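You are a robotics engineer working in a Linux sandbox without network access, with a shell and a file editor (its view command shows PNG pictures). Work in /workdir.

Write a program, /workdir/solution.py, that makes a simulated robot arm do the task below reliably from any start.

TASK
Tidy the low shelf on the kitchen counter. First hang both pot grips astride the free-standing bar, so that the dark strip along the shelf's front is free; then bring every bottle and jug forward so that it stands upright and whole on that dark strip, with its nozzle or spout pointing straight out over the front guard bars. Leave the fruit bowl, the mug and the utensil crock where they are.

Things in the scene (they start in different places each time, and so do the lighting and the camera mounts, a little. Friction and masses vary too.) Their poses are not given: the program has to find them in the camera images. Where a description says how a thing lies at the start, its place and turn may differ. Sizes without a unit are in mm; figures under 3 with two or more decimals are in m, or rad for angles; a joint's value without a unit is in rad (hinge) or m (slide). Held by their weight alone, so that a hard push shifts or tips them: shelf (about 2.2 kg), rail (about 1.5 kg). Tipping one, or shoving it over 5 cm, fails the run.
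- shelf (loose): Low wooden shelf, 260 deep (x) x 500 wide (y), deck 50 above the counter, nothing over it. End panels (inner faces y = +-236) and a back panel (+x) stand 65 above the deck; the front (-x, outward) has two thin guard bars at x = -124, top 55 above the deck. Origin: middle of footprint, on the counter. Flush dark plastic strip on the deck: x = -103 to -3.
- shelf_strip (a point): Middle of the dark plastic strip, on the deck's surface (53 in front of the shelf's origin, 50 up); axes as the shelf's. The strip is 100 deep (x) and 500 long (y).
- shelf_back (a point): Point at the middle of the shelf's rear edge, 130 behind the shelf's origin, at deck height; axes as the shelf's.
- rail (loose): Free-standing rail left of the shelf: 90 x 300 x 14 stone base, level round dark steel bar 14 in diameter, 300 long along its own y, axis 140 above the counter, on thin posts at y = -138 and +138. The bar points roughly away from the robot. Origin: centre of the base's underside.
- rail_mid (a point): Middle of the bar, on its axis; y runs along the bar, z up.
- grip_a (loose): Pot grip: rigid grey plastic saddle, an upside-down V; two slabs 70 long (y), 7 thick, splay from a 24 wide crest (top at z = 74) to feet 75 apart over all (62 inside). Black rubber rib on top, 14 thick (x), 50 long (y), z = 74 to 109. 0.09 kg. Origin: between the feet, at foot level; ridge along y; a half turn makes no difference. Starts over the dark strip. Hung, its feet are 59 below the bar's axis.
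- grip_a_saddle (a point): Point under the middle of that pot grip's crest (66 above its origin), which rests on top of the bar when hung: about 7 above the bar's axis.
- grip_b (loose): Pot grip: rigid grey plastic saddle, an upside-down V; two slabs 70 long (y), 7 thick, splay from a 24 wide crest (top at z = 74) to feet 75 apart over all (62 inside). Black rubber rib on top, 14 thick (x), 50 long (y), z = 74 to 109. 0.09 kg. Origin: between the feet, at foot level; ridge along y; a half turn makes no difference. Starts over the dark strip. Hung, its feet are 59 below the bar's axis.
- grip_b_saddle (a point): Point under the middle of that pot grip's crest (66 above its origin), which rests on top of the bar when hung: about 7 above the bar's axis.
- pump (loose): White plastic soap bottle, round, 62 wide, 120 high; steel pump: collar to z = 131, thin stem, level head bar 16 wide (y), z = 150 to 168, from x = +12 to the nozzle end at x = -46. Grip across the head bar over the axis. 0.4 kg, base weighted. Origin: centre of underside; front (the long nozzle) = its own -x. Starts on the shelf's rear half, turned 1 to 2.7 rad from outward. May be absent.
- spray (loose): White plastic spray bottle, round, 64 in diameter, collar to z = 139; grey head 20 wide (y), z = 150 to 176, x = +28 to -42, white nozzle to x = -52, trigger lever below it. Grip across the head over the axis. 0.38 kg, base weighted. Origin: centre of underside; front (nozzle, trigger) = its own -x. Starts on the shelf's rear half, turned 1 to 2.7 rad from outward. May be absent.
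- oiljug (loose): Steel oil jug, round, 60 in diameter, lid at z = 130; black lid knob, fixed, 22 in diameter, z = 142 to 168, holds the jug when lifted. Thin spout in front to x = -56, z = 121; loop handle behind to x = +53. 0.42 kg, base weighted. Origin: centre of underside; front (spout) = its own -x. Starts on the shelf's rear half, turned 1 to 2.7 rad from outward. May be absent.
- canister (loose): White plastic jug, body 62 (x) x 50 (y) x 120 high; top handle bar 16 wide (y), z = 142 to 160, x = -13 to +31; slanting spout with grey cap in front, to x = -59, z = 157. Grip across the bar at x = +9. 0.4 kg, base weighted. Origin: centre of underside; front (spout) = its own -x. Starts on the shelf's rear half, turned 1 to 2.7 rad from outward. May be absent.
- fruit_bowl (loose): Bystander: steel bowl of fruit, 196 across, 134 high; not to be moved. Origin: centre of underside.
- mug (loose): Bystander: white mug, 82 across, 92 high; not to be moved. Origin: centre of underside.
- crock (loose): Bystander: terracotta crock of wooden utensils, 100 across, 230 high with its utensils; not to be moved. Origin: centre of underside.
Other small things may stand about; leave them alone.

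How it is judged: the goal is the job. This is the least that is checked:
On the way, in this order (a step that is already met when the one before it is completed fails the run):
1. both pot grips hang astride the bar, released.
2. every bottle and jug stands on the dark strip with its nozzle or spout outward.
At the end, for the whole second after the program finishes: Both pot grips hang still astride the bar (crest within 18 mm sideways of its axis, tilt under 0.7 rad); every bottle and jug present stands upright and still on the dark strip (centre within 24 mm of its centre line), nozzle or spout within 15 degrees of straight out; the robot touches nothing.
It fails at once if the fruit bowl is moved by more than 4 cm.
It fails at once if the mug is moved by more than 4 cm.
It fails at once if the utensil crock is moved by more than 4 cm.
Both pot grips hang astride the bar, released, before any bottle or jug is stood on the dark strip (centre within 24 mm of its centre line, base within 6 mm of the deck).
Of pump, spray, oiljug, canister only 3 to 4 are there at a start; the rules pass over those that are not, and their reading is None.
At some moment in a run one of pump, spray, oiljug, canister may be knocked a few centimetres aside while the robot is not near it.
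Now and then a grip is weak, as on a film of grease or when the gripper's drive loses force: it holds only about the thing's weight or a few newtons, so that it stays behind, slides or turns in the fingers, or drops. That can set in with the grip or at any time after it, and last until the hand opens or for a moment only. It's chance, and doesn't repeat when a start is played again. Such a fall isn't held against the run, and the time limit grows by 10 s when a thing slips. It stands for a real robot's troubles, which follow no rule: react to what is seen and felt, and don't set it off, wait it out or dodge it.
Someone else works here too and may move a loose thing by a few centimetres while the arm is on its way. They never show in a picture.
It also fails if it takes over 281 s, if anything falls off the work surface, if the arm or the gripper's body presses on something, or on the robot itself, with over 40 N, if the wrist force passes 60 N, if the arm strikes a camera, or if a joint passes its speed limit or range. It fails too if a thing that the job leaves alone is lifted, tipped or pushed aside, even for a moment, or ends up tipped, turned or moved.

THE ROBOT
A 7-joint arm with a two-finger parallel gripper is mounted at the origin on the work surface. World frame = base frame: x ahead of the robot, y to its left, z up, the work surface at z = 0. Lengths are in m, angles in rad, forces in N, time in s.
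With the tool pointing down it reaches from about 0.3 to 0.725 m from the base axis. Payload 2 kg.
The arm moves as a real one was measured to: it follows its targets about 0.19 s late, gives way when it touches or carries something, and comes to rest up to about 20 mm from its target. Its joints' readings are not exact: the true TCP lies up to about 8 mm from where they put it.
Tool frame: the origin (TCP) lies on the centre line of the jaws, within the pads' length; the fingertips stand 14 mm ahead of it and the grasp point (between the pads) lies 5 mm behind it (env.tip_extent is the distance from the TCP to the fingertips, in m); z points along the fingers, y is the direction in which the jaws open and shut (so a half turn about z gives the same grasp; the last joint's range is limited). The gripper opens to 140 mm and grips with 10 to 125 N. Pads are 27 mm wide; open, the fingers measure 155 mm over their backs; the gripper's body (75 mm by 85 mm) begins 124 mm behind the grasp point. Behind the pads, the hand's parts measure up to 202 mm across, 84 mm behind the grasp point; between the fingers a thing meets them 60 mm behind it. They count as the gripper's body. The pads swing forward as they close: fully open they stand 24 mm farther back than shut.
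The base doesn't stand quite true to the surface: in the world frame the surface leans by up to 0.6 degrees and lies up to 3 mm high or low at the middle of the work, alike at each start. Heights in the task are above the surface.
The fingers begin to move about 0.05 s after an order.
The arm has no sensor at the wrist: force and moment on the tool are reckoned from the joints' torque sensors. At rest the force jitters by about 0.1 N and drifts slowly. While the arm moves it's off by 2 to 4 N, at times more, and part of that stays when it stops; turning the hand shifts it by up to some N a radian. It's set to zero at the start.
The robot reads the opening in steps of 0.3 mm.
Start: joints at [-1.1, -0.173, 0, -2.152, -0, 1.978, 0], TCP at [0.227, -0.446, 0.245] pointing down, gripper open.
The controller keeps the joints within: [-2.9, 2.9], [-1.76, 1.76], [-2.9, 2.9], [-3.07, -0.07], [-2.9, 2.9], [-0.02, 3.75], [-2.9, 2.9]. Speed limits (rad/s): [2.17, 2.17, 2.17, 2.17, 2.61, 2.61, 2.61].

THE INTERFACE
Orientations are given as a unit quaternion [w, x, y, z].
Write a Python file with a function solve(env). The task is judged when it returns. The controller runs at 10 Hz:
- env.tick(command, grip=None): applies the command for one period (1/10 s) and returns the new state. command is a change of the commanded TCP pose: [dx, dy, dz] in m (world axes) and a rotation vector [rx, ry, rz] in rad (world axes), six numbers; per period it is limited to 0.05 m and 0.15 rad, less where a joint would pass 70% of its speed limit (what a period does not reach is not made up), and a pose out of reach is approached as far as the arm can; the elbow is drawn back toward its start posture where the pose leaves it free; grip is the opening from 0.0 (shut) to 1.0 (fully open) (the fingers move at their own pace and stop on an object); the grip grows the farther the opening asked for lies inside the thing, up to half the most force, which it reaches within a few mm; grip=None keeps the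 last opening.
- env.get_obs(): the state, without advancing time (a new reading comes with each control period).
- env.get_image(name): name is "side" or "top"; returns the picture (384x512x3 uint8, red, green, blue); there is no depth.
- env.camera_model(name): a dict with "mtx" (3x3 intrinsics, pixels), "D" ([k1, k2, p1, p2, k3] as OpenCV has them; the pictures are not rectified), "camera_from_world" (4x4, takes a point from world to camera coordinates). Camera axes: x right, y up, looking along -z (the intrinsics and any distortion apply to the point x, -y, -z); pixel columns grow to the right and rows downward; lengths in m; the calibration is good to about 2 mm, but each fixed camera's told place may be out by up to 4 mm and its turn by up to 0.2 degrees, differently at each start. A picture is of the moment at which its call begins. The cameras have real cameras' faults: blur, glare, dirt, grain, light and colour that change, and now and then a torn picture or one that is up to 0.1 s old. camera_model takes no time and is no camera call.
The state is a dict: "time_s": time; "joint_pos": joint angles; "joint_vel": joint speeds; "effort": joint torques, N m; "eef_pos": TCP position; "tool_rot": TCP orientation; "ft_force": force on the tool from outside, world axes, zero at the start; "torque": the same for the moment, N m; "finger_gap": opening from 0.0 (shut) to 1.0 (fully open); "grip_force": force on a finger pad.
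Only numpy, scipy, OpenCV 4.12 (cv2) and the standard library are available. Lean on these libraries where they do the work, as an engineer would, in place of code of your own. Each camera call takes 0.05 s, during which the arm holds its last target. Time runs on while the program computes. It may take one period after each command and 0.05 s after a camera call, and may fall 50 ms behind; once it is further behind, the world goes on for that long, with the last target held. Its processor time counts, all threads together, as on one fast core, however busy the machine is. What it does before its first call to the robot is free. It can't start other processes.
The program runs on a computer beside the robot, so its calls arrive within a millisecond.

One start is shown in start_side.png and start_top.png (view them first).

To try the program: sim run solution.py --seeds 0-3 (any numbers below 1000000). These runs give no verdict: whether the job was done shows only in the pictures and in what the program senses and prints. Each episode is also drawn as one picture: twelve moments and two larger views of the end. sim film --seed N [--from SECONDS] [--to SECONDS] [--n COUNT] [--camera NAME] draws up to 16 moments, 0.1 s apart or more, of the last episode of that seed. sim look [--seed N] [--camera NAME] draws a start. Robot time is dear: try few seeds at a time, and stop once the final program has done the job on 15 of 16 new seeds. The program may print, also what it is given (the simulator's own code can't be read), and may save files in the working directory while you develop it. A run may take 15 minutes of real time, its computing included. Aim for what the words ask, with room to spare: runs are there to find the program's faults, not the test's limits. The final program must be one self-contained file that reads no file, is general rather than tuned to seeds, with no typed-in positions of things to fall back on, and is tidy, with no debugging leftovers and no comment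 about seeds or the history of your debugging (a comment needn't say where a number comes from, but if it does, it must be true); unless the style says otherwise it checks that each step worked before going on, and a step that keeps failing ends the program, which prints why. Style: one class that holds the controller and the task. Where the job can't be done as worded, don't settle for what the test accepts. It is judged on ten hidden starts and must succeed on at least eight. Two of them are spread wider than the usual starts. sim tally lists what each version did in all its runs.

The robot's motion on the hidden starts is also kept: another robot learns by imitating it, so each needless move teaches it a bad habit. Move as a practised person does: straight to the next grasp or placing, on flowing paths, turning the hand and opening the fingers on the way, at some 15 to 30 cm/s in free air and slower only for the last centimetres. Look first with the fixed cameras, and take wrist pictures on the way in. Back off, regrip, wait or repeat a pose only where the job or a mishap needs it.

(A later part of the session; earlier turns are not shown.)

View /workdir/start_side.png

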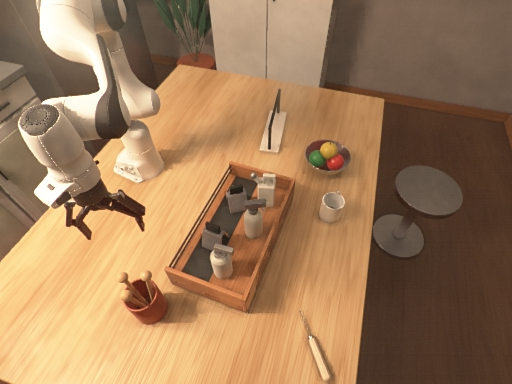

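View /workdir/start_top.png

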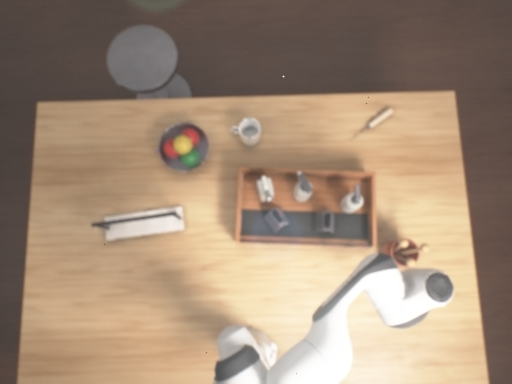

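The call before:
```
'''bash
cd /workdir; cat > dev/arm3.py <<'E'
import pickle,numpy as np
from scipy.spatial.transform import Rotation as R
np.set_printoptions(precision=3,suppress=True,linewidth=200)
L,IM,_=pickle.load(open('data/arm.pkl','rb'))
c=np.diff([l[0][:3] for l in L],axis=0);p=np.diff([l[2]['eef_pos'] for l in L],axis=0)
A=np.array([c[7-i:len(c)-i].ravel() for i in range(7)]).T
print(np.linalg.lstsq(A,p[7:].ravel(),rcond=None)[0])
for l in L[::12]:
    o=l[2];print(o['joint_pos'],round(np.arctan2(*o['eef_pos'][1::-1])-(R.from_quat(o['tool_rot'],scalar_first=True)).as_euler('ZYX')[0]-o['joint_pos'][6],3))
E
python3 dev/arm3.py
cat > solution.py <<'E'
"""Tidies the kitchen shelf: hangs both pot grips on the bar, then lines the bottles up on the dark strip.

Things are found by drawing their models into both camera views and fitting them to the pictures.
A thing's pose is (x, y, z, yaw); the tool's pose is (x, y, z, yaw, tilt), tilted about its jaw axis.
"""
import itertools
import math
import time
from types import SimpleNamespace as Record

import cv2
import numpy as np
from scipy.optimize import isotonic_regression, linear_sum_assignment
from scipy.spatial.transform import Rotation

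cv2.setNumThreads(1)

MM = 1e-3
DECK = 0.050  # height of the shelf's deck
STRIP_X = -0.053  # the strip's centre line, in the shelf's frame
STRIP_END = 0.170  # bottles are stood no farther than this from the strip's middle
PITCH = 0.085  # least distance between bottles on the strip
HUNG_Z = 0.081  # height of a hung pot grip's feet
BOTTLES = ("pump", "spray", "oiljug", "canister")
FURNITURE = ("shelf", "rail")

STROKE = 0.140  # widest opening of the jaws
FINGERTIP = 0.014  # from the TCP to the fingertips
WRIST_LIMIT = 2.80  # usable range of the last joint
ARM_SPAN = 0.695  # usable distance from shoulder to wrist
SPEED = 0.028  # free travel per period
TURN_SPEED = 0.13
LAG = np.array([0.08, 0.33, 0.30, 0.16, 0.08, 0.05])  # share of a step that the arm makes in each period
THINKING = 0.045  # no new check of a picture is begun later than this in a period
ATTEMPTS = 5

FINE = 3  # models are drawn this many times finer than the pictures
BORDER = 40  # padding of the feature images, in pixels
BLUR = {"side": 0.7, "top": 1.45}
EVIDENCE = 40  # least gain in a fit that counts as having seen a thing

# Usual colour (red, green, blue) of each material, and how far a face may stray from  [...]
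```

    camera.matrix = camera.matrix @ np.block([[rotation, offset[:, None]], [0, 0, 0, 1]])
    camera.eye = (camera.eye - offset) @ rotation


def smooth(image, sigma):
    size = 2 * int(2.2 * sigma + 0.5) + 1
    return cv2.GaussianBlur(image, (size, size), sigma)


def detail(image, camera):
    """Takes out most of the slow changes: shading, soft shadows and glare."""
    return cv2.scaleAdd(smooth(image, 1.5 + camera.blur), -0.85, image)


def make_view(camera, frames):
    """Merges frames into one undistorted picture; `clear` is zero where the arm is in the way."""
    frames = [cv2.remap(f, *camera.maps, cv2.INTER_CUBIC) * np.float32(120 / (1 + f[::4, ::4].mean())) for f in frames]
    image = frames[0]
    if len(frames) > 2:
        image = (sum(frames) - np.maximum.reduce(frames) - np.minimum.reduce(frames)) / (len(frames) - 2)
    return Record(camera=camera, image=smooth(image, 0.5), clear=np.ones(image.shape[:2], np.float32), features=None)


def halved(view):
    full = view.camera
    camera = Record(name=full.name, matrix=np.diag([0.5, 0.5, 1]) @ full.matrix, eye=full.eye, blur=0.7, noise=full.noise)
    return Record(camera=camera, image=cv2.pyrDown(view.image), clear=cv2.pyrDown(view.clear), features=None)


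def calibrate_colours(view, shelf):
    """Gives the deck's wood its usual colour, measures the grain, and keeps samples to match later views to."""
    camera = view.camera
    x, y = np.meshgrid(np.linspace(0.005, 0.11, 12), np.linspace(-0.22, 0.22, 40))
    pixels = project(camera, to_world(shelf.pose, np.c_[x.ravel(), y.ravel(), np.full(x.size, DECK)]))
    u, v = np.clip(pixels, 0, (511, 383)).astype(int).T
    deck = view.image[v, u] + 1
    warmth = deck[:, 0] / deck[:, 2]
    view.image *= np.float32(PAINT["wood"][0]) / np.median(deck[warmth >= np.median(warmth)], 0)
    area = view.image[v.min():v.max(), u.min():u.max()]
    camera.noise = math.hypot(12, 3 * np.median(np.linalg.norm(area - cv2.medianBlur(area, 3), axis=2)))
    camera.sampled = np.s_[max(v.min() - 40, 0):v.max() + 40:3, max(u.min() - 40, 0):u.max() + 40:3]
    camera.samples = view.image[camera.sampled] + 1


def match_colours(view):
    camera = view.camera
    level = camera.samples.sum(2)
    usable = (view.clear[camera.sampled] > 0) & (level <= np.percentile(level, 40))
    if usable.any():
        view.image *= np.median(camera.samples[usable] / (view.image[camera.sampled][usable] + 1), 0)


def arm_outline(state):
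    """Capsules (end, end, radius) that cover the arm and the hand."""
    links = ((0, 0.333, 0), (0, 0, -1), (0, 0.316, 1), (0.0825, 0, 1), (-0.0825, 0.384, -1))
    place, axes, joints = np.zeros(3), np.eye(3), []
    for (a, d, twist), angle in zip(links, state["joint_pos"]):
        place = place + a * axes[:, 0]
        axes = axes @ Rotation.from_rotvec([twist * np.pi / 2, 0, 0]).as_matrix() @ turn(angle)
        place = place + d * axes[:, 2]
        joints.append(place)
    shoulder, _, upper, elbow, wrist = joints
    bulge = wrist + 0.075 * axes[:, 1]
    tool = Rotation.from_quat(state["tool_rot"], scalar_first=True).as_matrix()

    def hand(across, back):
        return state["eef_pos"] + tool @ (0, across, -back)

    capsules = [(shoulder, upper, 0.09), (upper, elbow, 0.11), (wrist - 0.384 * axes[:, 2], wrist, 0.065),
                (bulge - 0.2 * axes[:, 2], bulge, 0.055), (wrist, hand(0, 0.34), 0.065),
                (hand(0, 0.39), hand(0, 0.17), 0.05), (hand(0, 0.27), hand(0, 0.26), 0.085)]
    half = state["finger_gap"] * STROKE / 2
    for side in (-1, 1):
        capsules += [(hand(side * (half + 0.004), -0.004), hand(side * (half + 0.004), 0.06), 0.014),
                     (hand(side * (half + 0.015), 0.07), hand(side * 0.045, 0.16), 0.022)]
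    return capsules


def hide_arm(view, capsules):
    camera = view.camera
    for a, b, radius in capsules:
        ends = np.array([a, b])
        depth = max((ends @ camera.matrix[2, :3] + camera.matrix[2, 3]).min(), 0.1)
        start, end = np.rint(project(camera, ends)).astype(int).tolist()
        cv2.line(view.clear, start, end, 0, int(2 * radius * camera.focal / depth) + 6)


# ---------------------------------------------------------------- fitting models to pictures

def layers(camera, things):
    """The (thing, shape) pairs of a scene, from far to near."""
    order = []
    for thing in things:
        if thing.kind == "shelf":
            eye = to_local(thing.pose, camera.eye)[:2]
            order += [(-13, thing, "deck"), (-12, thing, "strip")]
            order += [(10 if eye @ outward > far else -14, thing, name) for name, (outward, far) in WALLS.items()]
        elif thing.kind == "rail":
            order += [(-30, thing, name) for name in ("stone", "posts", "bar")]
        else:
            order.append((-math.dist(thing.pose[:2], camera.eye[:2]), thing, thing.kind))
    return [(thing, SHAPES[name]) for _, thing, name in sorted(order, key=lambda entry: entry[0])]


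def draw(canvas, corner, camera, solid, pose, inks):
    """Paints a shape, each patch in its own ink, on a fine canvas that begins at pixel `corner`."""
    pixels = (project(camera, to_world(pose, solid.corners)) - corner + 0.5) * FINE - 0.5
    pixels = np.rint(pixels * 16).astype(np.int32)
    eye = to_local(pose, camera.eye)
    facing = (solid.normals @ eye > solid.offsets).tolist()
    for index in np.argsort(solid.middles @ eye).tolist():
        side, faces = solid.pieces[index]
        if side:
            cv2.fillConvexPoly(canvas, cv2.convexHull(pixels[side[1]]), inks[side[0]], cv2.LINE_8, 4)
        for patch, face in faces:
            if facing[patch]:
                cv2.fillConvexPoly(canvas, pixels[face], inks[patch], cv2.LINE_8, 4)


def frame_of(view, thing, margin):
    size = np.array(view.clear.shape[::-1])
    pixels = np.vstack([project(view.camera, to_world(thing.pose, s.corners)) for _, s in layers(view.camera, [thing])])
    low = np.clip(np.floor(pixels.min(0) - margin), 0, size - 16).astype(int)
    return low, np.clip(np.ceil(pixels.max(0) + margin), low + 16, size).astype(int)


def make_window(view, thing, others, margin=7):
    """The part of a view around a thing, with the rest of the scene drawn behind and before it."""
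    camera = view.camera
    low, high = frame_of(view, thing, margin)
    width, height = high - low
    behind, before = np.zeros((2, height * FINE, width * FINE), np.uint8)
    colour, spread = [np.float32([PAINT["counter"][0]])], [np.float32([PAINT["counter"][1]])]
    scene = layers(camera, [thing, *others])
    own = [i for i, (owner, _) in enumerate(scene) if owner is thing]
    redrawn, count = [], 1
    for i, (owner, solid) in enumerate(scene):
        pixels = project(camera, to_world(owner.pose, solid.corners))
        if owner is not thing and ((pixels.max(0) < low).any() or (pixels.min(0) > high).any()):
            continue
        inks = list(range(count, count + len(solid.colour)))
        count += len(inks)
        colour.append(solid.colour)
        spread.append(solid.spread)
        if own[0] <= i <= own[-1]:
            redrawn.append((solid, None if owner is thing else owner.pose, inks))
        else:
            draw(before if i > own[0] else behind, low, camera, solid, owner.pose, inks)
    cut = np.s_[low[1]:high[1], low[0]:high[0]]
    return Record(camera=camera, corner=low, size=(width, height), behind=behind, before=before, redrawn=redrawn,
                  colour=np.vstack(colour), spread=np.hstack(spread), clear=view.clear[cut].ravel(),
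                  seen=detail(view.image[cut], camera).reshape(-1, 3),
                  pixel=np.arange(height * width).reshape(height, width).repeat(FINE, 0).repeat(FINE, 1).ravel())


def sketch(window, pose):
    canvas = window.behind.copy()
    for solid, fixed, inks in window.redrawn:
        if fixed is not None or pose is not None:
            draw(canvas, window.corner, window.camera, solid, pose if fixed is None else fixed, inks)
    return cv2.copyTo(window.before, window.before, canvas)


def as_seen(window, image):
    return detail(smooth(image, window.camera.blur), window.camera).reshape(len(window.seen), -1)


def compare(window, pose):
    """Cost of explaining a window with its thing at `pose` (None: absent), every patch at its best colour."""
    canvas = sketch(window, pose)
    used = np.flatnonzero(cv2.calcHist([canvas], [0], None, [256], [0, 256]))
    column = np.zeros(256, np.uint8)
    column[used] = np.arange(len(used))
    cover = np.bincount(window.pixel * len(used) + cv2.LUT(canvas, column).ravel(), minlength=len(window.seen) * len(used))
    basis = as_seen(window, cover.astype(np.float32).reshape(*window.size[::-1], -1)) * np.float32(FINE ** -2)
    miss = window.seen - basis @ window.colour[used]
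    variance = window.camera.noise ** 2
    pull = 3 * variance / window.spread[used] ** 2
    weight = window.clear
    for _ in range(2):
        weighted = basis.T * weight
        tint = np.linalg.solve(weighted @ basis + np.diag(pull), weighted @ miss).astype(np.float32)
        rest = miss - basis @ tint
        excess = np.einsum("ij,ij->i", rest, rest) / variance
        weight = window.clear / (1 + excess)
    palette = window.colour.copy()
    palette[used] += tint
    worth = 1 / (1 + window.camera.blur ** 2)
    cost = window.clear @ np.log1p(excess) + pull @ (tint ** 2).sum(1) / variance
    return Record(cost=worth * float(cost), rest=rest, weight=weight * (worth / variance), palette=palette, canvas=canvas)


def refine(windows, pose, steps, rounds):
    """Gauss-Newton fit of a pose along the given small steps; returns it with each window's cost."""
    def painted(window, canvas, palette):
        return as_seen(window, cv2.resize(np.take(palette, canvas, 0), window.size, interpolation=cv2.INTER_AREA)).ravel()

    results = [compare(w, pose) for w in windows]
    for _ in range(rounds):
        normal, slope = 0.05 * np.eye(len(steps)), np.zeros(len(steps))
        for window, result in zip(windows, results):
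            change = np.array([painted(window, sketch(window, pose + s), result.palette) for s in steps])
            change -= painted(window, result.canvas, result.palette)
            weighted = change * result.weight.repeat(3)
            normal += weighted @ change.T
            slope += weighted @ result.rest.ravel()
        move = np.linalg.solve(normal, slope)
        for stretch in (2.2, 1.0):
            trial = pose + np.clip(stretch * move, -4, 4) @ steps
            outcome = [compare(w, trial) for w in windows]
            if sum(r.cost for r in outcome) < sum(r.cost for r in results):
                pose, results = trial, outcome
                break
        else:
            break
        if np.abs(move).max() < 0.1:
            break
        steps = -steps
    return pose, [r.cost for r in results]


def fit(views, kind, pose, others, rounds):
    """Refines a guess. Its gain says how much better the views are explained with the thing than without."""
    thing = Record(kind=kind, pose=pose)
    windows = [make_window(view, thing, others) for view in views]
    steps = np.diag([1.5 * MM, 1.5 * MM, 0, 0.01 if kind in FURNITURE else 0.06])[[0, 1, 3]]
    thing.pose, costs = refine(windows, pose, steps, rounds)
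    thing.gains = {w.camera.name: compare(w, None).cost - cost for w, cost in zip(windows, costs)}
    thing.gain = sum(thing.gains.values())
    return thing


def best_of(fits):
    return max(fits, key=lambda thing: thing.gain)


def fit_any_turn(views, kind, pose, others):
    """Fits a thing whose place is about known, trying it at every turn."""
    first = fit(views, kind, pose, others, 4)
    if kind not in BOTTLES:
        return first
    windows = [make_window(view, first, others, 10) for view in views]
    poses = [first.pose + (0, 0, 0, a) for a in np.arange(0, 2 * np.pi, np.pi / (16 if kind == "oiljug" else 6))]
    cost = np.array([sum(compare(w, p).cost for w in windows) for p in poses])
    dips = [i for i in np.argsort(cost) if i and cost[i] <= min(cost[i - 1], cost[(i + 1) % len(cost)])]
    return best_of([first] + [fit(views, kind, poses[i], others, 5) for i in dips[:2]])


def features(image):
    """Edge directions, local brightness and local warmth of colour, all but free of the lighting."""
    log = cv2.log(image + np.float32(25))
    channels = cv2.transform(log, np.float32([[1, 1, 1]]) / 3), cv2.transform(log, np.float32([[1, 0, -1]]))
    gx, gy = ([cv2.Sobel(c, -1, 1 - axis, axis, scale=0.125) for c in channels] for axis in (0, 1))
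    xx, yy, xy = gx[0] ** 2 + gx[1] ** 2, gy[0] ** 2 + gy[1] ** 2, gx[0] * gy[0] + gx[1] * gy[1]
    strength = xx + yy + 0.5 * smooth(xx + yy, 2.0) + 0.02 ** 2
    contrast = [0.7 * np.tanh(4 * (c - smooth(c, 3.0))) for c in channels]
    return cv2.merge([(xx - yy) / strength, 2 * xy / strength, *contrast])


def match(view, thing, ground, offsets):
    """How well a thing's template matches a view when the thing is shifted by each of a grid of offsets."""
    camera = view.camera
    if view.features is None:
        view.features = cv2.copyMakeBorder(features(view.image) * view.clear[..., None], *[BORDER] * 4, cv2.BORDER_CONSTANT)
    low, high = frame_of(view, thing, 4)
    size = high - low
    canvas = np.full((size[1] * FINE, size[0] * FINE, 3), PAINT[ground][0], np.uint8)
    for _, solid in layers(camera, [thing]):
        draw(canvas, low, camera, solid, thing.pose, (solid.colour * (0.85 + 0.25 * solid.normals[:, 2:])).tolist())
    template = features(smooth(cv2.resize(canvas, size, interpolation=cv2.INTER_AREA).astype(np.float32), camera.blur))
    middle = thing.pose[:3] + (0, 0, 0.11 if thing.kind in BOTTLES else 0.06)
    at = project(camera, middle + offsets) - project(camera, middle) + low + BORDER
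    limit = np.array(view.features.shape[1::-1]) - size
    first = np.clip(np.floor(at.min((0, 1))), 0, limit).astype(int)
    last = np.clip(np.ceil(at.max((0, 1))), first, limit).astype(int) + size
    score = cv2.matchTemplate(view.features[first[1]:last[1], first[0]:last[0]], template, cv2.TM_CCORR)
    return cv2.remap(score, np.float32(at - first), None, cv2.INTER_LINEAR) / (np.linalg.norm(template) + 1e-3)


def search(views, kind, ground, frame, xs, ys, yaws, count, tile=0.19, step=0.003):
    """The best-matching poses of a thing, within the ranges xs and ys and at the yaws given in `frame`."""
    x, y = np.meshgrid(np.arange(*xs, step), np.arange(*ys, step), indexing="ij")
    grid = to_world(frame, np.dstack([x, y, 0 * x]))
    scores = np.zeros((len(yaws), *x.shape), np.float32)
    tiles = [np.array_split(np.arange(n), math.ceil(np.ptp(span) / tile)) for n, span in zip(x.shape, (xs, ys))]
    for rows, columns in itertools.product(*tiles):
        cut = np.s_[rows[0]:rows[-1] + 1, columns[0]:columns[-1] + 1]
        middle = grid[cut].mean((0, 1))
        for score, yaw in zip(scores, yaws):
            thing = Record(kind=kind, pose=np.r_[middle, frame[3] + yaw])
            score[cut] = sum(match(view, thing, ground, grid[cut] - middle) for view in views)
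    poses = []
    for _ in range(count):
        k, i, j = np.unravel_index(scores.argmax(), scores.shape)
        poses.append(np.r_[grid[i, j], frame[3] + yaws[k]])
        scores[np.abs(wrap(yaws - yaws[k])) < 0.6, max(i - 7, 0):i + 8, max(j - 7, 0):j + 8] = -np.inf
    return poses


def guess_item(views, kind, frame, xs, ys, count):
    if kind == "grip":
        return search(views, kind, "strip", frame, xs, ys, np.arange(10) * np.pi / 10, count)
    return search(views, kind, "wood", frame, xs, ys, np.arange(12) * np.pi / 6, count)


def locate(views, kind, near, radius, others, count=3):
    """Best fit of a thing within `radius` of a pose."""
    span = (-radius, radius)
    if kind in FURNITURE:
        coarse = [halved(view) for view in views]
        pose, = search(coarse, kind, "counter", near, span, span, np.arange(-0.24, 0.25, 0.04), 1)
        return fit(views, kind, fit(coarse, kind, pose, others, 6).pose, others, 4)
    guesses = [near] + guess_item(views, kind, near, span, span, count)
    return best_of(fit(views, kind, pose, others, 3) for pose in guesses)


def find_furniture(views, kind, xs, ys, yaws, others):
    pose, = search([halved(view) for view in views], kind, "counter", np.zeros(4), xs, ys, yaws, 1, 0.36, 0.007)
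    return locate(views, kind, pose, 0.045, others)


def align_on_shelf(views, shelf):
    """Makes the camera models agree on the shelf, at the mean of where each sees it."""
    seen = []
    for view in views:
        pose = fit([halved(view)], "shelf", shelf.pose, [], 6).pose
        seen.append(best_of(fit([view], "shelf", pose + (0, dy, 0, 0), [], 5) for dy in (-0.008, 0, 0.008)).pose)
    shelf.pose = np.mean(seen, 0)
    for view, pose in zip(views, seen):
        shift_camera(view.camera, pose, shelf.pose)


def align_on_items(views, items, furniture):
    """Makes the camera models agree on what stands on the shelf; returns how far apart they were."""
    seen = np.array([[fit([v], t.kind, t.pose, furniture + without(items, t), 5).pose for v in views] for t in items])
    apart = np.median(seen[:, 0] - seen[:, 1], 0) * (1, 1, 0, 0)
    for view, share in zip(views, (0.5, -0.5)):
        shift_camera(view.camera, share * apart, np.zeros(4))
    return np.linalg.norm(apart)


def find_items(views, shelf, rail):
    """Fills the shelf with pot grips and bottles, each time adding the guess that explains the most."""
    deck = shelf.pose + (0, 0, DECK, 0)
    guesses = [fit(views, kind, pose, [shelf, rail], 1) for kind in (*BOTTLES, "grip")
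               for pose in guess_item(views, kind, deck, (-0.094, 0.094), (-0.21, 0.21), 12 if kind == "grip" else 7)]
    items = []
    while guesses:
        guess = best_of(guesses)
        guesses = without(guesses, guess)
        item = fit(views, guess.kind, guess.pose, [shelf, rail, *items], 3)
        if guesses and item.gain < min(best_of(guesses).gain, guess.gain - 1):
            guesses.append(item)
        elif item.gain > EVIDENCE:
            items.append(item)
            complete = item.kind != "grip" or sum(t.kind == "grip" for t in items) == 2
            guesses = [g for g in guesses
                       if math.dist(g.pose[:2], item.pose[:2]) > 0.055 and not (complete and g.kind == item.kind)]
    return items


def name_bottles(views, things):
    """Tells the white bottles apart by trying each kind in each place."""
    kinds = ("pump", "spray", "canister")
    white = [t for t in things if t.kind in kinds]
    table = [[locate(views, kind, t.pose, 0.012, without(things, t), 2) for kind in kinds] for t in white]
    for i, j in zip(*linear_sum_assignment([[t.gain for t in fits] for fits in table], maximize=True)):
        white[i].kind, white[i].pose = kinds[j], table[i][j].pose


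def survey(views):
    """The shelf, the rail and what stands on the shelf, or None if some of it cannot be made out."""
    shelf = find_furniture(views, "shelf", (0.36, 0.72), (-0.48, 0.22), np.arange(-0.5, 0.51, 0.1), [])
    for view in views:
        calibrate_colours(view, shelf)
    align_on_shelf(views, shelf)
    rail = find_furniture(views, "rail", (0.1, 0.75), (0.05, 0.7), np.arange(-0.96, 0.97, 0.12), [shelf])
    for _ in range(2):
        items = find_items(views, shelf, rail)
        if not items or align_on_items(views, items, [shelf, rail]) < 0.006:
            break
    grips = sum(t.kind == "grip" for t in items)
    if grips < 2 or len(items) - grips < 3:
        return None
    things = [shelf, rail, *items]
    name_bottles(views, things)
    for thing in things:
        vars(thing).update(vars(fit_any_turn(views, thing.kind, thing.pose, without(things, thing))))
    return things


def share_in_sight(view, thing):
    (u0, v0), (u1, v1) = frame_of(view, thing, 0)
    return float(view.clear[v0:v1, u0:u1].mean())


# ---------------------------------------------------------------- paths

def stroke(change, speed, ramp=4):
    """Steps, one per period, that make a change of tool pose with smooth ramps of speed at both ends."""
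    change = np.asarray(change, float)
    periods = max(np.linalg.norm(change[:3]) / speed, np.linalg.norm(change[3:]) / TURN_SPEED)
    if periods < 1e-3:
        return change[None]
    count = math.ceil(periods + min(ramp - 1, 1 + 1.5 * math.sqrt(periods)))
    from_end = np.minimum(np.arange(count), np.arange(count)[::-1]) + 1
    pace = np.sin(np.pi / 2 * np.minimum(from_end / min(ramp, (count + 1) / 2), 1)) ** 2
    return np.outer(pace / pace.sum(), change)


def blend(start, *timed_strokes):
    """The path made by overlapping strokes, each given with the period in which it begins."""
    steps = np.zeros((max(begin + len(s) for begin, s in timed_strokes), 5))
    for begin, s in timed_strokes:
        steps[begin:begin + len(s)] += s
    return start + steps.cumsum(0)


def vertical(height, speed=0.02):
    return stroke((0, 0, height, 0, 0), speed)


def arches(start, goal, heights, sidesteps=((0, 0),)):
    """Paths that rise, cross over and sink in one flow, more or less rounded, each with its effort."""
    for height, (dx, dy) in itertools.product(heights, sidesteps):
        aside = np.array([dx, dy, 0, 0, 0])
        rise, swerve = vertical(height - start[2]), stroke(aside, 0.012)
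        cross = stroke((goal - start - aside) * (1, 1, 0, 1, 1), SPEED, 5)
        last = min(0.012, height - goal[2])
        sink, land = vertical(goal[2] + last - height), vertical(-last, 0.005)
        for wait, lead in itertools.product({1, len(rise) // 2, len(rise) - 1}, (5, 3, 1)):
            down = max(wait + len(cross) - min(lead, len(sink) - 1), len(rise) - 1)
            path = blend(start, (0, rise), (0, swerve), (wait, cross), (down, sink), (down + max(len(sink) - 3, 0), land))
            yield len(path) + 30 * height + 200 * math.hypot(dx, dy), path


def glides(start, goal):
    """Paths that carry a bottle just above the deck, turning it early or late, each with its effort."""
    rise, sink = vertical(0.016, 0.008), vertical(goal[2] - start[2] - 0.016, 0.005)
    shift, twist = stroke((goal - start) * (1, 1, 0, 0, 0), 0.018), stroke((goal - start) * (0, 0, 0, 1, 1), SPEED)
    together = stroke((goal - start) * (1, 1, 0, 1, 1), 0.018)
    timings = [[(2, together)], [(2, shift), (2, twist)], [(2, shift), (2 + len(shift) // 2, twist)],
               [(2, shift), (len(shift), twist)], [(2, twist), (2 + len(twist) // 2, shift)], [(2, twist), (len(twist), shift)]]
    for rank, timing in enumerate(timings):
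        end = max(begin + len(s) for begin, s in timing)
        path = blend(start, (0, rise), *timing, (max(end - 2, len(rise)), sink))
        yield len(path) + rank, path


def crowding(path, body, obstacles):
    """Penalty for a body passing close to obstacles; more room is wanted away from the path's ends."""
    reach = np.hypot(body[:, 0], body[:, 1]).max() + 0.09
    near = ((obstacles[:, :2] > path[:, :2].min(0) - reach) & (obstacles[:, :2] < path[:, :2].max(0) + reach)).all(1)
    near &= obstacles[:, 4] > path[:, 2].min() + body[:, 3].min() - 0.03
    if not near.any():
        return 0.0
    x, y, radius, bottom, top = np.float32(np.moveaxis(moved_bulk(body, path), -1, 0))[..., None]
    other = np.float32(obstacles[near].T)
    beside = np.sqrt((x - other[0]) ** 2 + (y - other[1]) ** 2) - radius - other[2]
    room = np.maximum(beside, np.maximum(bottom - other[4], other[3] - top)).min((1, 2))
    away = np.minimum(*(np.linalg.norm(path[:, :2] - end[:2], axis=1) for end in (path[0], path[-1])))
    lack = np.maximum(0.011 + np.minimum(0.2 * away, 0.014) - room, 0) / MM
    return float(0.3 * lack.max() ** 2 + 0.03 * (lack ** 2).sum())


def wrist_angle(pose):
    """About where the last joint stands at a tool pose."""
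    return np.arctan2(pose[..., 1], pose[..., 0]) - pose[..., 3]


def strain(path):
    """Penalty for tool poses beyond the arm's reach or the last joint's range."""
    yaw, tilt = path[:, 3], path[:, 4]
    hub = path[:, :3] + 0.337 * np.c_[np.sin(tilt) * np.cos(yaw), np.sin(tilt) * np.sin(yaw), np.cos(tilt)]
    span = np.hypot(np.hypot(hub[:, 0], hub[:, 1]) - 0.088, hub[:, 2] - 0.333)
    beyond = max(span.max() - ARM_SPAN, 0.25 - span.min(), 0) / MM
    return 0.3 * beyond ** 2 + 2000 * max(np.abs(wrist_angle(path)).max() - WRIST_LIMIT, 0)


def easiest(options, body, obstacles):
    """The (cost, path) with the least effort and penalties among (effort, path) options."""
    best = (np.inf, None)
    for effort, path in sorted(options, key=lambda option: option[0]):
        if effort >= best[0]:
            break
        cost = effort + strain(path)
        if cost < best[0]:
            cost += crowding(path, body, obstacles)
        if cost < best[0]:
            best = (cost, path)
    return best


def tool_pose(pose, hold):
    return np.r_[to_world(pose, hold.point), pose[3] + hold.yaw, hold.tilt]


def held_pose(tool, hold):
    yaw = tool[3] - hold.yaw
    return np.r_[tool[:3] - turn(yaw) @ hold.point, yaw]


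def loaded_hand(kind, hold):
    load = moved_bulk(BULK[kind], held_pose(np.zeros(4), hold))[0]
    return np.vstack([hand_bulk(hold.width, hold.tilt), load])


# ---------------------------------------------------------------- controller and task

class ShelfTidier:
    def __init__(self, env):
        self.env = env
        self.state = self.earlier = env.get_obs()
        self.target = self.measured(0.0)
        self.history = np.tile(self.target, (len(LAG), 1))
        self.sent = (self.target[:3], tool_rotation(self.target))
        self.trim = np.zeros(6)
        self.cameras, self.things, self.grips, self.bottles = [], [], [], []
        self.shelf = self.rail = self.held = None
        self.chores = iter(())

    # Arm and hand

    def measured(self, yaw_near):
        yaw, tilt, _ = Rotation.from_quat(self.state["tool_rot"], scalar_first=True).as_euler("ZYX")
        return np.r_[self.state["eef_pos"], yaw_near + wrap(yaw - yaw_near), tilt]

    def step(self, target=None, opening=None, correct=True):
        """One period toward a tool pose. A trim on the command takes up the arm's sag and friction."""
        if target is not None:
            self.target = target
        if correct:
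            due = LAG @ self.history
            actual = Rotation.from_quat(self.state["tool_rot"], scalar_first=True)
            error = np.r_[due[:3] - self.state["eef_pos"], (tool_rotation(due) * actual.inv()).as_rotvec()]
            limit = np.repeat([0.025, 0.07], 3)
            self.trim = np.clip(self.trim + np.repeat([0.28, 0.2], 3) * error, -limit, limit)
        place, rotation = self.sent
        shift = self.target[:3] + self.trim[:3] - place
        twist = (Rotation.from_rotvec(self.trim[3:]) * tool_rotation(self.target) * rotation.inv()).as_rotvec()
        shift *= 0.04 / max(np.linalg.norm(shift), 0.04)
        twist *= 0.145 / max(np.linalg.norm(twist), 0.145)
        self.sent = (place + shift, Rotation.from_rotvec(twist) * rotation)
        self.history = np.vstack([self.target, self.history[:-1]])
        self.earlier = self.state
        self.state = self.env.tick(np.r_[shift, twist], None if opening is None else opening / STROKE)

    def think(self):
        """Spends what is left of the period on the pictures."""
        began = time.process_time()
        for wants_new_period in self.chores:
            if wants_new_period or time.process_time() - began > THINKING:
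                break

    def follow(self, path, opening=None):
        for pose in path:
            self.step(pose, opening)
            self.think()

    def settle(self, tolerance=0.003, periods=8):
        for _ in range(periods):
            if math.dist(self.state["eef_pos"], self.target[:3]) < tolerance:
                break
            self.step()

    def rise(self, height, opening=None):
        self.follow(blend(self.target, (0, vertical(height))), opening)

    def stop_here(self):
        """Drops the part of the motion that the arm has not made yet."""
        self.target = self.measured(self.target[3])
        self.history[:] = self.target

    def gap(self):
        return self.state["finger_gap"] * STROKE

    def push(self):
        return self.state["ft_force"][2]

    def close(self, hold):
        """Shuts the jaws; true if they hold something of the right width firmly."""
        for count in range(8):
            self.step(opening=0.0, correct=count == 0)
            if count > 1 and abs(self.earlier["finger_gap"] * STROKE - self.gap()) < 0.0015:
                break
        return abs(self.gap() - hold.width) < 0.005 and self.state["grip_force"] > 12

    def release(self, hold):
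        self.held = None
        for _ in range(8):
            self.step(opening=hold.opening, correct=False)
            if self.gap() > hold.opening - 0.012:
                break

    # Seeing

    def take_view(self, camera, frames=1):
        view = make_view(camera, [self.env.get_image(camera.name) for _ in range(frames)])
        hide_arm(view, arm_outline(self.state) + arm_outline(self.earlier))
        match_colours(view)
        return view

    def look_over_scene(self):
        for _ in range(3):
            self.cameras = [make_camera(name, self.env.camera_model(name)) for name in BLUR]
            self.things = survey([make_view(c, [self.env.get_image(c.name) for _ in range(5)]) for c in self.cameras])
            if self.things:
                break
        else:
            raise RuntimeError("cannot make out two pot grips and at least three bottles on the shelf")
        for thing in self.things:
            thing.attempts, thing.confirmed = 0, True
        self.shelf, self.rail = self.things[:2]
        self.grips = [t for t in self.things if t.kind == "grip"]
        self.bottles = [t for t in self.things if t.kind in BOTTLES]

    def watch(self, things):
        """Has pictures taken and things checked in them during the coming periods."""
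        def chores():
            views = []
            for camera in reversed(self.cameras):
                views.append(self.take_view(camera))
                yield len(views) < len(self.cameras)
            for thing in things:
                self.check(thing, views)
                yield False
        self.chores = chores()

    def check(self, thing, views):
        """Brings a thing's pose up to date, searching around if it is no longer where it was."""
        views = [v for v in views if share_in_sight(v, thing) > 0.5]
        expected = sum(thing.gains[v.camera.name] * share_in_sight(v, thing) for v in views)
        if expected < EVIDENCE:
            return
        others = without(without(self.things, thing), self.held)
        seen = fit(views, thing.kind, thing.pose, others, 0 if thing.confirmed else 5)
        if seen.gain < 0.7 * expected:
            seen = fit(views, thing.kind, seen.pose, others, 4)
        if seen.gain < 0.5 * expected:
            found = locate(views, thing.kind, thing.pose, 0.08, others)
            if found.gain > max(seen.gain + EVIDENCE / 2, 0.3 * expected):
                views = [self.take_view(v.camera) for v in views]
                seen = best_of([fit(views, thing.kind, seen.pose, others, 2),
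                                fit_any_turn(views, thing.kind, found.pose, others)])
        moved = math.dist(seen.pose[:2], thing.pose[:2]) > 0.005 or abs(seen.pose[3] - thing.pose[3]) > 0.15
        there = seen.gain > max(EVIDENCE, 0.2 * expected)
        if there and (moved or not thing.confirmed):
            thing.pose = seen.pose
        thing.confirmed = there

    def inspect(self, things):
        """Checks things with the arm at rest."""
        self.chores = iter(())
        views = [self.take_view(camera, 3) for camera in self.cameras]
        for thing in things:
            self.check(thing, views)

    def hangs(self, grip):
        x, y, z = to_local(self.rail.pose, grip.pose[:3])
        return abs(z - HUNG_Z) < 0.01 and abs(x) < 0.02 and abs(y) < 0.13

    def stands_ready(self, bottle):
        return (abs(to_local(self.shelf.pose, bottle.pose[:3])[0] - STRIP_X) < 0.014
                and abs(wrap(bottle.pose[3] - self.shelf.pose[3])) < 0.16)

    def undone(self):
        return [g for g in self.grips if not self.hangs(g)] or [b for b in self.bottles if not self.stands_ready(b)]

    # Planning

    def place_on_bar(self, grip):
        """Where along the bar to hang a pot grip: the first one leaves the nearer place to the second."""
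        taken = [to_local(self.rail.pose, g.pose[:3])[1] for g in without(self.grips, grip) if self.hangs(g)]
        if not taken:
            return 0.03
        return max(taken[0] - 0.1, -0.082) if taken[0] > 0 else min(taken[0] + 0.1, 0.082)

    def places_on_strip(self, bottle):
        """(effort, y) of places along the strip that leave room for the other bottles."""
        def along(thing):
            return to_local(self.shelf.pose, thing.pose[:3])[1]

        def vacancies(taken):
            edges = np.sort([-STRIP_END - PITCH, *taken, STRIP_END + PITCH])
            return np.maximum(np.floor(np.diff(edges) / PITCH + 1e-6) - 1, 0).sum()

        lined_up = sorted(self.bottles, key=along)
        spacing = 0.1 * np.arange(len(lined_up))
        even = np.clip(isotonic_regression([along(b) for b in lined_up] - spacing).x, -STRIP_END, STRIP_END - spacing[-1])
        ideal = next(y for b, y in zip(lined_up, even + spacing) if b is bottle)
        taken = [along(b) for b in without(self.bottles, bottle) if self.stands_ready(b)]
        waiting = len(self.bottles) - len(taken) - 1
        places = []
        for y in np.unique(np.clip(ideal + 0.02 * np.arange(-17, 18), -STRIP_END, STRIP_END)):
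            squeeze = max([PITCH - abs(y - other) for other in taken] + [0])
            places.append((200 * abs(y - ideal) + 4000 * squeeze + 300 * (vacancies(taken + [y]) < waiting), y))
        return sorted(places)[:7]

    def holds(self, thing, goal):
        """(effort, hold, goal) for ways to grip a thing and turn it to a goal within the last joint's range."""
        usual, is_grip = HOLDS[thing.kind], thing.kind == "grip"
        period = np.pi if is_grip else 2 * np.pi
        short = wrap(goal[3] - thing.pose[3], period)
        obstacles = bulk_of(without(self.things, thing))
        styles = [(0, 0, 0.04)]
        if is_grip:
            styles = itertools.product((0, -0.25, 0.25, -0.45, 0.45), (0, -0.01, 0.01), (0.04, 0.026))
        for (tilt, slide, play), twist in itertools.product(styles, (short, short - math.copysign(period, short))):
            end = np.r_[goal[:3], thing.pose[3] + twist]
            first, last = wrist_angle(thing.pose), wrist_angle(end)
            low, high = max(first, last) - WRIST_LIMIT + 0.02, min(first, last) + WRIST_LIMIT - 0.02
            yaws = usual.yaw + np.pi * np.arange(math.ceil((low - 0.3 - usual.yaw) / np.pi), (high + 0.3 - usual.yaw) / np.pi)
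            if thing.kind == "oiljug":  # its round knob can be gripped from any side
                yaws = np.unique(np.clip(self.target[3] - thing.pose[3] + np.array([0, -0.8, 0.8]), low, high))
            for square in yaws if low < high else ():
                hold = Record(point=np.add(usual.point, (0, slide, 0.006 * abs(tilt))), yaw=np.clip(square, low, high),
                              tilt=tilt, width=usual.width, opening=usual.width + play)
                tool = tool_pose(thing.pose, hold)
                travel = max(math.dist(tool[:2], self.target[:2]) / SPEED, abs(tool[3] - self.target[3]) / TURN_SPEED)
                awkward = 40 * abs(tilt) + 600 * abs(slide) + 600 * (0.04 - play) + 150 * abs(hold.yaw - square)
                yield travel + 2 * abs(tool[3] - self.target[3]) + 3 * abs(twist) + awkward, hold, end, obstacles

    def carry_path(self, thing, hold, start, goal):
        """(cost, path) of the tool from `start` until the thing is at its goal."""
        end = tool_pose(goal, hold)
        body, others = loaded_hand(thing.kind, hold), without(self.things, thing)
        if thing.kind in BOTTLES:
            over = [(effort + 150, path) for effort, path in arches(start, end, [start[2] + 0.2])]
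            return easiest([*glides(start, end), *over], body, bulk_of(others))
        sidesteps = [(0, 0)]
        if crowding(blend(start, (0, vertical(0.17))), body, bulk_of(others)) > 5:
            sidesteps += [(0.02 * math.cos(a), 0.02 * math.sin(a)) for a in np.arange(8) * np.pi / 4]
            sidesteps = [min(sidesteps, key=lambda aside: crowding(
                blend(start, (0, vertical(0.17)), (0, stroke((*aside, 0, 0, 0), 0.012))), body, bulk_of(others)))]
        return easiest(arches(start, end, hold.point[2] + np.array([0.175, 0.215, 0.253]), sidesteps), body, bulk_of(others))

    def goal_of(self, job):
        """The pose that a job's thing is to be let go at, from where the shelf or the rail now stands."""
        period = np.pi if job.base is self.rail else 2 * np.pi
        return np.r_[to_world(job.base.pose, job.place), job.yaw + wrap(job.base.pose[3] - job.yaw, period)]

    def choose_job(self):
        """The thing to move next, how to hold it and where to put it."""
        options = []
        for thing in self.undone():
            if thing.kind in BOTTLES:
                places = [(effort, self.shelf, (STRIP_X, y, DECK)) for effort, y in self.places_on_strip(thing)]
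            else:
                places = [(0, self.rail, (0, self.place_on_bar(thing), HUNG_Z + 0.005))]
            for detour, base, place in places:
                for effort, hold, goal, obstacles in self.holds(thing, np.r_[to_world(base.pose, place), base.pose[3]]):
                    job = Record(thing=thing, hold=hold, base=base, place=place, yaw=goal[3])
                    options.append((detour + effort, job, obstacles))
        best, least = None, np.inf
        began = time.process_time()
        for effort, job, obstacles in sorted(options, key=lambda option: option[0]):
            if effort + 5 >= least or time.process_time() - began > (0.06 if least < effort + 30 else 1.0):
                break
            start, goal = tool_pose(job.thing.pose, job.hold), self.goal_of(job)
            end = tool_pose(goal, job.hold)
            hand = hand_bulk(job.hold.opening, job.hold.tilt)
            cost = effort + crowding(start + np.outer((0, 0.02, 0.04, 0.06), (0, 0, 1, 0, 0)), hand, obstacles)
            if job.base is self.rail:
                cost += strain(np.array([start, end + (0, 0, 0.09, 0, 0)]))
            elif cost < least:
                carrying, path = easiest(glides(start, end), loaded_hand(job.thing.kind, job.hold), obstacles)
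                cost += carrying - len(path) + crowding(end[None], hand, obstacles)
            if cost < least:
                best, least = job, cost
        return best

    # Moving things

    def approach(self, job):
        """Brings the open hand around a thing, checking the scene on the way; false if the plan no longer holds."""
        thing, hold = job.thing, job.hold
        planned, goal = thing.pose, tool_pose(thing.pose, hold)
        floor = max(self.target[2], goal[2] + 0.04)
        if abs(to_local(self.shelf.pose, self.target[:3])[1]) > 0.22 or to_local(self.shelf.pose, self.target[:3])[0] < -0.13:
            floor = max(floor, 0.285 if self.target[1] < self.shelf.pose[1] else 0)
        heights = {max(floor, h) for h in (0.245, 0.268, 0.29)}
        _, path = easiest(arches(self.target, goal, heights), hand_bulk(hold.opening, hold.tilt), bulk_of(self.things))
        everything = [thing] + sorted(without(self.things, thing), key=lambda t: (t.confirmed, t.kind in FURNITURE))
        last_look = max(len(path) - 10, 0)
        pushes = []
        for index, pose in enumerate(path):
            self.step(pose, hold.opening)
            if index == last_look:
                self.watch([thing] + [t for t in everything[1:] if not t.confirmed])
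            elif index == max(last_look - 9, 5) < last_look - 3:
                self.watch(everything)
            self.think()
            if thing.pose is not planned and math.dist(thing.pose[:2], planned[:2]) > 0.004 or not any(t is thing for t in self.undone()):
                return False
            pushes.append(self.push())
            if index > last_look + 3 and pushes[-1] > np.median(pushes[-8:]) + 9:
                break
        else:
            self.settle()
            if self.push() < np.median(pushes[-8:]) + 9:
                return True
        print(f"bumped into something on the way down to the {thing.kind}")
        self.stop_here()
        self.back_off(job)
        return False

    def back_off(self, job):
        """After a mishap: lets go, lifts the hand clear and looks where everything is."""
        self.release(job.hold)
        self.rise(max(0.32 - self.target[2], 0))
        self.settle(0.01)
        job.thing.confirmed = False
        self.inspect(self.things)

    def carry(self, job):
        """Takes the held thing to its goal and lowers it until it is borne; false if it is lost on the way."""
        thing, hold = job.thing, job.hold
        self.held = thing
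        while True:
            planned = [t.pose for t in self.things]
            goal = self.goal_of(job)
            _, path = self.carry_path(thing, hold, self.target, goal - (0, 0, 0.002, 0))
            path = np.vstack([path, [path[-1]] * 5])
            pushes = []
            for index, pose in enumerate(path):
                self.step(pose)
                thing.pose = held_pose(self.measured(pose[3]), hold)
                if self.gap() < hold.width - 0.007:
                    return False
                if index == max(len(path) - 22, 0):
                    self.watch([job.base] + (without(self.bottles, thing) if job.base is self.shelf else []))
                self.think()
                if any(math.dist(t.pose[:2], p[:2]) > 0.008 for t, p in zip(self.things, planned) if t is not thing):
                    break
                pushes.append(self.push())
                above = thing.pose[2] - goal[2]
                landing = index > len(path) - 9
                if landing and (above < -0.001 or pushes[-1] > np.median(pushes[-10:]) + 4.5):
                    self.stop_here()
                    return True
            else:
                return True

    def do(self, job):
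        thing = job.thing
        thing.attempts += 1
        if thing.attempts > ATTEMPTS:
            raise RuntimeError(f"the {thing.kind} is still not in place after {ATTEMPTS} attempts")
        if not self.approach(job):
            return
        rest = thing.pose[2]
        if not self.close(job.hold):
            print(f"no firm hold on the {thing.kind}")
            self.back_off(job)
        elif self.carry(job):
            self.release(job.hold)
            thing.pose[2], thing.confirmed = HUNG_Z if job.base is self.rail else DECK, False
        else:
            print(f"the {thing.kind} slipped out of the fingers")
            self.stop_here()
            thing.pose[2] = rest
            self.back_off(job)

    def run(self):
        self.look_over_scene()
        while self.undone():
            self.do(self.choose_job())
            if not self.undone():
                self.rise(max(0.32 - self.target[2], 0))
                self.settle(0.01)
                self.inspect(self.things)


def solve(env):
    try:
        ShelfTidier(env).run()
    except RuntimeError as reason:
        print(f"stopped: {reason}")
    else:
        print("done: the pot grips hang on the bar and the bottles stand on the strip")
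E
cat > dev/run.py <<'E'
import sys,time,pickle,numpy as np,cv2
src=open('/workdir/solution.py').read()
import types; S=types.ModuleType('S'); exec(compile(src,'solution.py','exec'),S.__dict__)
np.set_printoptions(precision=1,suppress=True,linewidth=200)
HOOK=None
def solve(env):
    log=[];imgs=[];box=[];notes=[]
    class E:
        tip_extent=env.tip_extent
        def get_obs(s): return env.get_obs()
        def camera_model(s,n): return env.camera_model(n)
        def get_image(s,n):
            im=env.get_image(n); t=box[0]; imgs.append((n,t.state,im,[(x.kind,x.pose.copy()) for x in t.things or []])); return im
        def tick(s,c,g=None):
            if HOOK: g=HOOK(box[0],g)
            o=env.tick(c,g); log.append((box[0].target.copy(),box[0].trim.copy(),g,o)); return o
    T=S.ShelfTidier
    class D(T):
        def __init__(s,e): box.append(s); T.__init__(s,e)
        def P(s,*a): print('%.1f'%s.state['time_s'],*a)
        def rel(s,t):
            b=s.rail if t.kind=='grip' and t.pose[2]>.07 else s.shelf
            if t.kind in S.FURNITURE: return '%s %s'%(t.kind,t.pose*1e3)
            return '%s %s %.0fdeg'%(t.kind,(S.to_local(b.pose,t.pose[:3])*1e3).round(),np.degrees(S.wrap(t.pose[3]-b.pose[3])))
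        def do(s,j):
            h=j.hold; s.P('JOB',s.rel(j.thing),'->',np.array(j.place)*1e3,'tilt %.2f slide %.0f open %.0f'%(h.tilt,h.point[1]*1e3,h.opening*1e3)); T.do(s,j)
        def close(s,h):
            e=(s.state['eef_pos']-s.target[:3])*1e3; r=T.close(s,h)
            if not r or np.abs(e).max()>3 or abs(s.gap()-h.width)>.0015: s.P(' close',r,e,'gap %.1f F %.0f'%(s.gap()*1e3,s.state['grip_force']))
            return r
        def check(s,t,views):
            p=t.pose;c=t.confirmed;g=[];of=S.fit;t0=time.process_time()
            def f(*a): r=of(*a); g.append(round(r.gain)); return r
            sh=[S.share_in_sight(v,t) for v in views]; ex=sum(t.gains[v.camera.name]*x for v,x in zip(views,sh) if x>.5)
            S.fit=f; T.check(s,t,views); S.fit=of
            msg=('  check',s.rel(t),c,'->',t.confirmed,'d',(t.pose[:4]-p[:4])*1e3,'exp %d'%ex,np.array(sh),g,'%.0fms'%(1e3*(time.process_time()-t0)))
            notes.append((s.state['time_s'],msg))
            if g and (t.pose is not p or not t.confirmed or len(g)>2): s.P(*msg)
    S.ShelfTidier=D
    try: S.solve(E())
    finally:
        S.ShelfTidier=T; s=box[0]
        print('END',' | '.join(s.rel(t)+('' if t.confirmed else ' ?') for t in s.things[2:]))
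        dt=np.diff([l[3]['time_s'] for l in log]); print('stalls',[(round(log[i][3]['time_s'],1),round(float(dt[i]),2)) for i in np.flatnonzero(dt>.21)])
        fn='/workdir/data/r_%d.pkl'%time.time_ns(); print(fn)
        for c in s.cameras: c.sampled=None
        pickle.dump((log,imgs,s.cameras,notes,[(x.kind,x.pose) for x in s.things]),open(fn,'wb'))
E
cat > dev/go.sh <<'E'
sim run ${2:-dev/run.py} --seeds $1 | awk '/^seed [0-9]+:/{s=$2; sub(":","",s)} /data\/r_.*pkl/{system("mv "$1" /workdir/data/r"s".pkl"); next} {print}'
E
cat > dev/t2.py <<'E'
import os; os.environ['OPENBLAS_NUM_THREADS']='1'
import sys,time,pickle,numpy as np,cv2
sys.path.insert(0,'.'); import solution as V
from multiprocessing import Pool
def run(s):
    d=pickle.load(open(f'data/s{s}.pkl','rb'))
    views=[V.make_view(V.make_camera(n,d['cam'][n]),d['img'][n]) for n in('side','top')]
    t0=time.process_time(); T=V.survey(views); t0=time.process_time()-t0
    if not T: print(s,'NONE'); return
    O=pickle.load(open(f'data/f{s}.pkl','rb'))[1]
    bad=[(t.kind,t.pose.round(3).tolist(),round(t.gain)) for t in T if not any(o.kind==t.kind and np.linalg.norm(o.pose[:2]-t.pose[:2])<.006 and abs(V.wrap(o.pose[3]-t.pose[3],np.pi if t.kind=='grip' else 2*np.pi))<.13 for o in O)]
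    if bad or len(T)!=len(O): print(s,len(O),len(T),bad,flush=True)
    for v in views: v.features=None; v.camera.maps=None
    pickle.dump((views,T),open(f'data/g{s}.pkl','wb'))
    return t0,min(t.gain for t in T)
R=np.array([r for r in Pool(4).map(run,range(int(sys.argv[1]),int(sys.argv[2]))) if r]);print(R.mean(0),R.max(0),np.sort(R[:,1])[:8])
E
python3 dev/t2.py 0 72
```

```text
[-0.027  0.241  0.473  0.297  0.118  0.016 -0.116]
[-1.1   -0.17   0.    -2.153  0.     1.978  0.   ] 0.0
[-1.1   -0.2   -0.    -1.907 -0.     1.724  0.   ] -0.0
[-0.801 -0.324  0.181 -2.014  0.051  1.698 -0.234] 0.045
[-0.568 -0.291  0.213 -1.987  0.061  1.698 -0.35 ] 0.053
[-0.484 -0.288  0.138 -1.987  0.055  1.698 -0.35 ] 0.047
[-0.431 -0.286  0.091 -1.987  0.043  1.698 -0.35 ] 0.036
[-0.397 -0.285  0.062 -1.987  0.035  1.698 -0.35 ] 0.03
[-0.374 -0.256  0.045 -2.153  0.031  1.876 -0.35 ] 0.027
[-0.361 -0.256  0.032 -2.153  0.028  1.878 -0.35 ] 0.025
[-0.352 -0.256  0.026 -2.153  0.027  1.882 -0.35 ] 0.024
[-0.344 -0.252  0.022 -2.153  0.026  1.888 -0.347] 0.024
[-0.343 -0.248  0.013 -2.151  0.023  1.89  -0.347] 0.021
[-0.343 -0.242  0.004 -2.145  0.019  1.89  -0.347] 0.018
[-0.343 -0.235 -0.002 -2.137  0.016  1.891 -0.361] 0.015
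[-0.259 -0.006 -0.017 -1.891  0.016  1.891 -1.696] 0.013
[-0.25   0.102 -0.007 -1.757  0.016  1.868 -2.236] 0.012
[-0.243  0.102  0.    -1.757  0.016  1.864 -2.236] 0.012
[ 0.056 -0.101  0.25  -1.962  0.025  1.862 -1.473] 0.019
[ 0.359  0.023  0.343 -1.809  0.011  1.843 -0.889] 0.009
[ 0.476  0.024  0.223 -1.806  0.011  1.841 -0.889] 0.009
0 8 8 [('rail', [0.44, 0.376, 0.0, 0.151], 1565)]
21 7 8 [('canister', [0.56, -0.243, 0.05, 3.235], 439), ('grip', [0.524, -0.129, 0.05, 0.448], 106)]
[  3.04358056 266.69701785] [  4.4858329  451.42859911] [ 97.70792033 106.33460837 124.34105064 151.13526747 153.3065763
 155.92465478 155.95444275 160.14846138]
```

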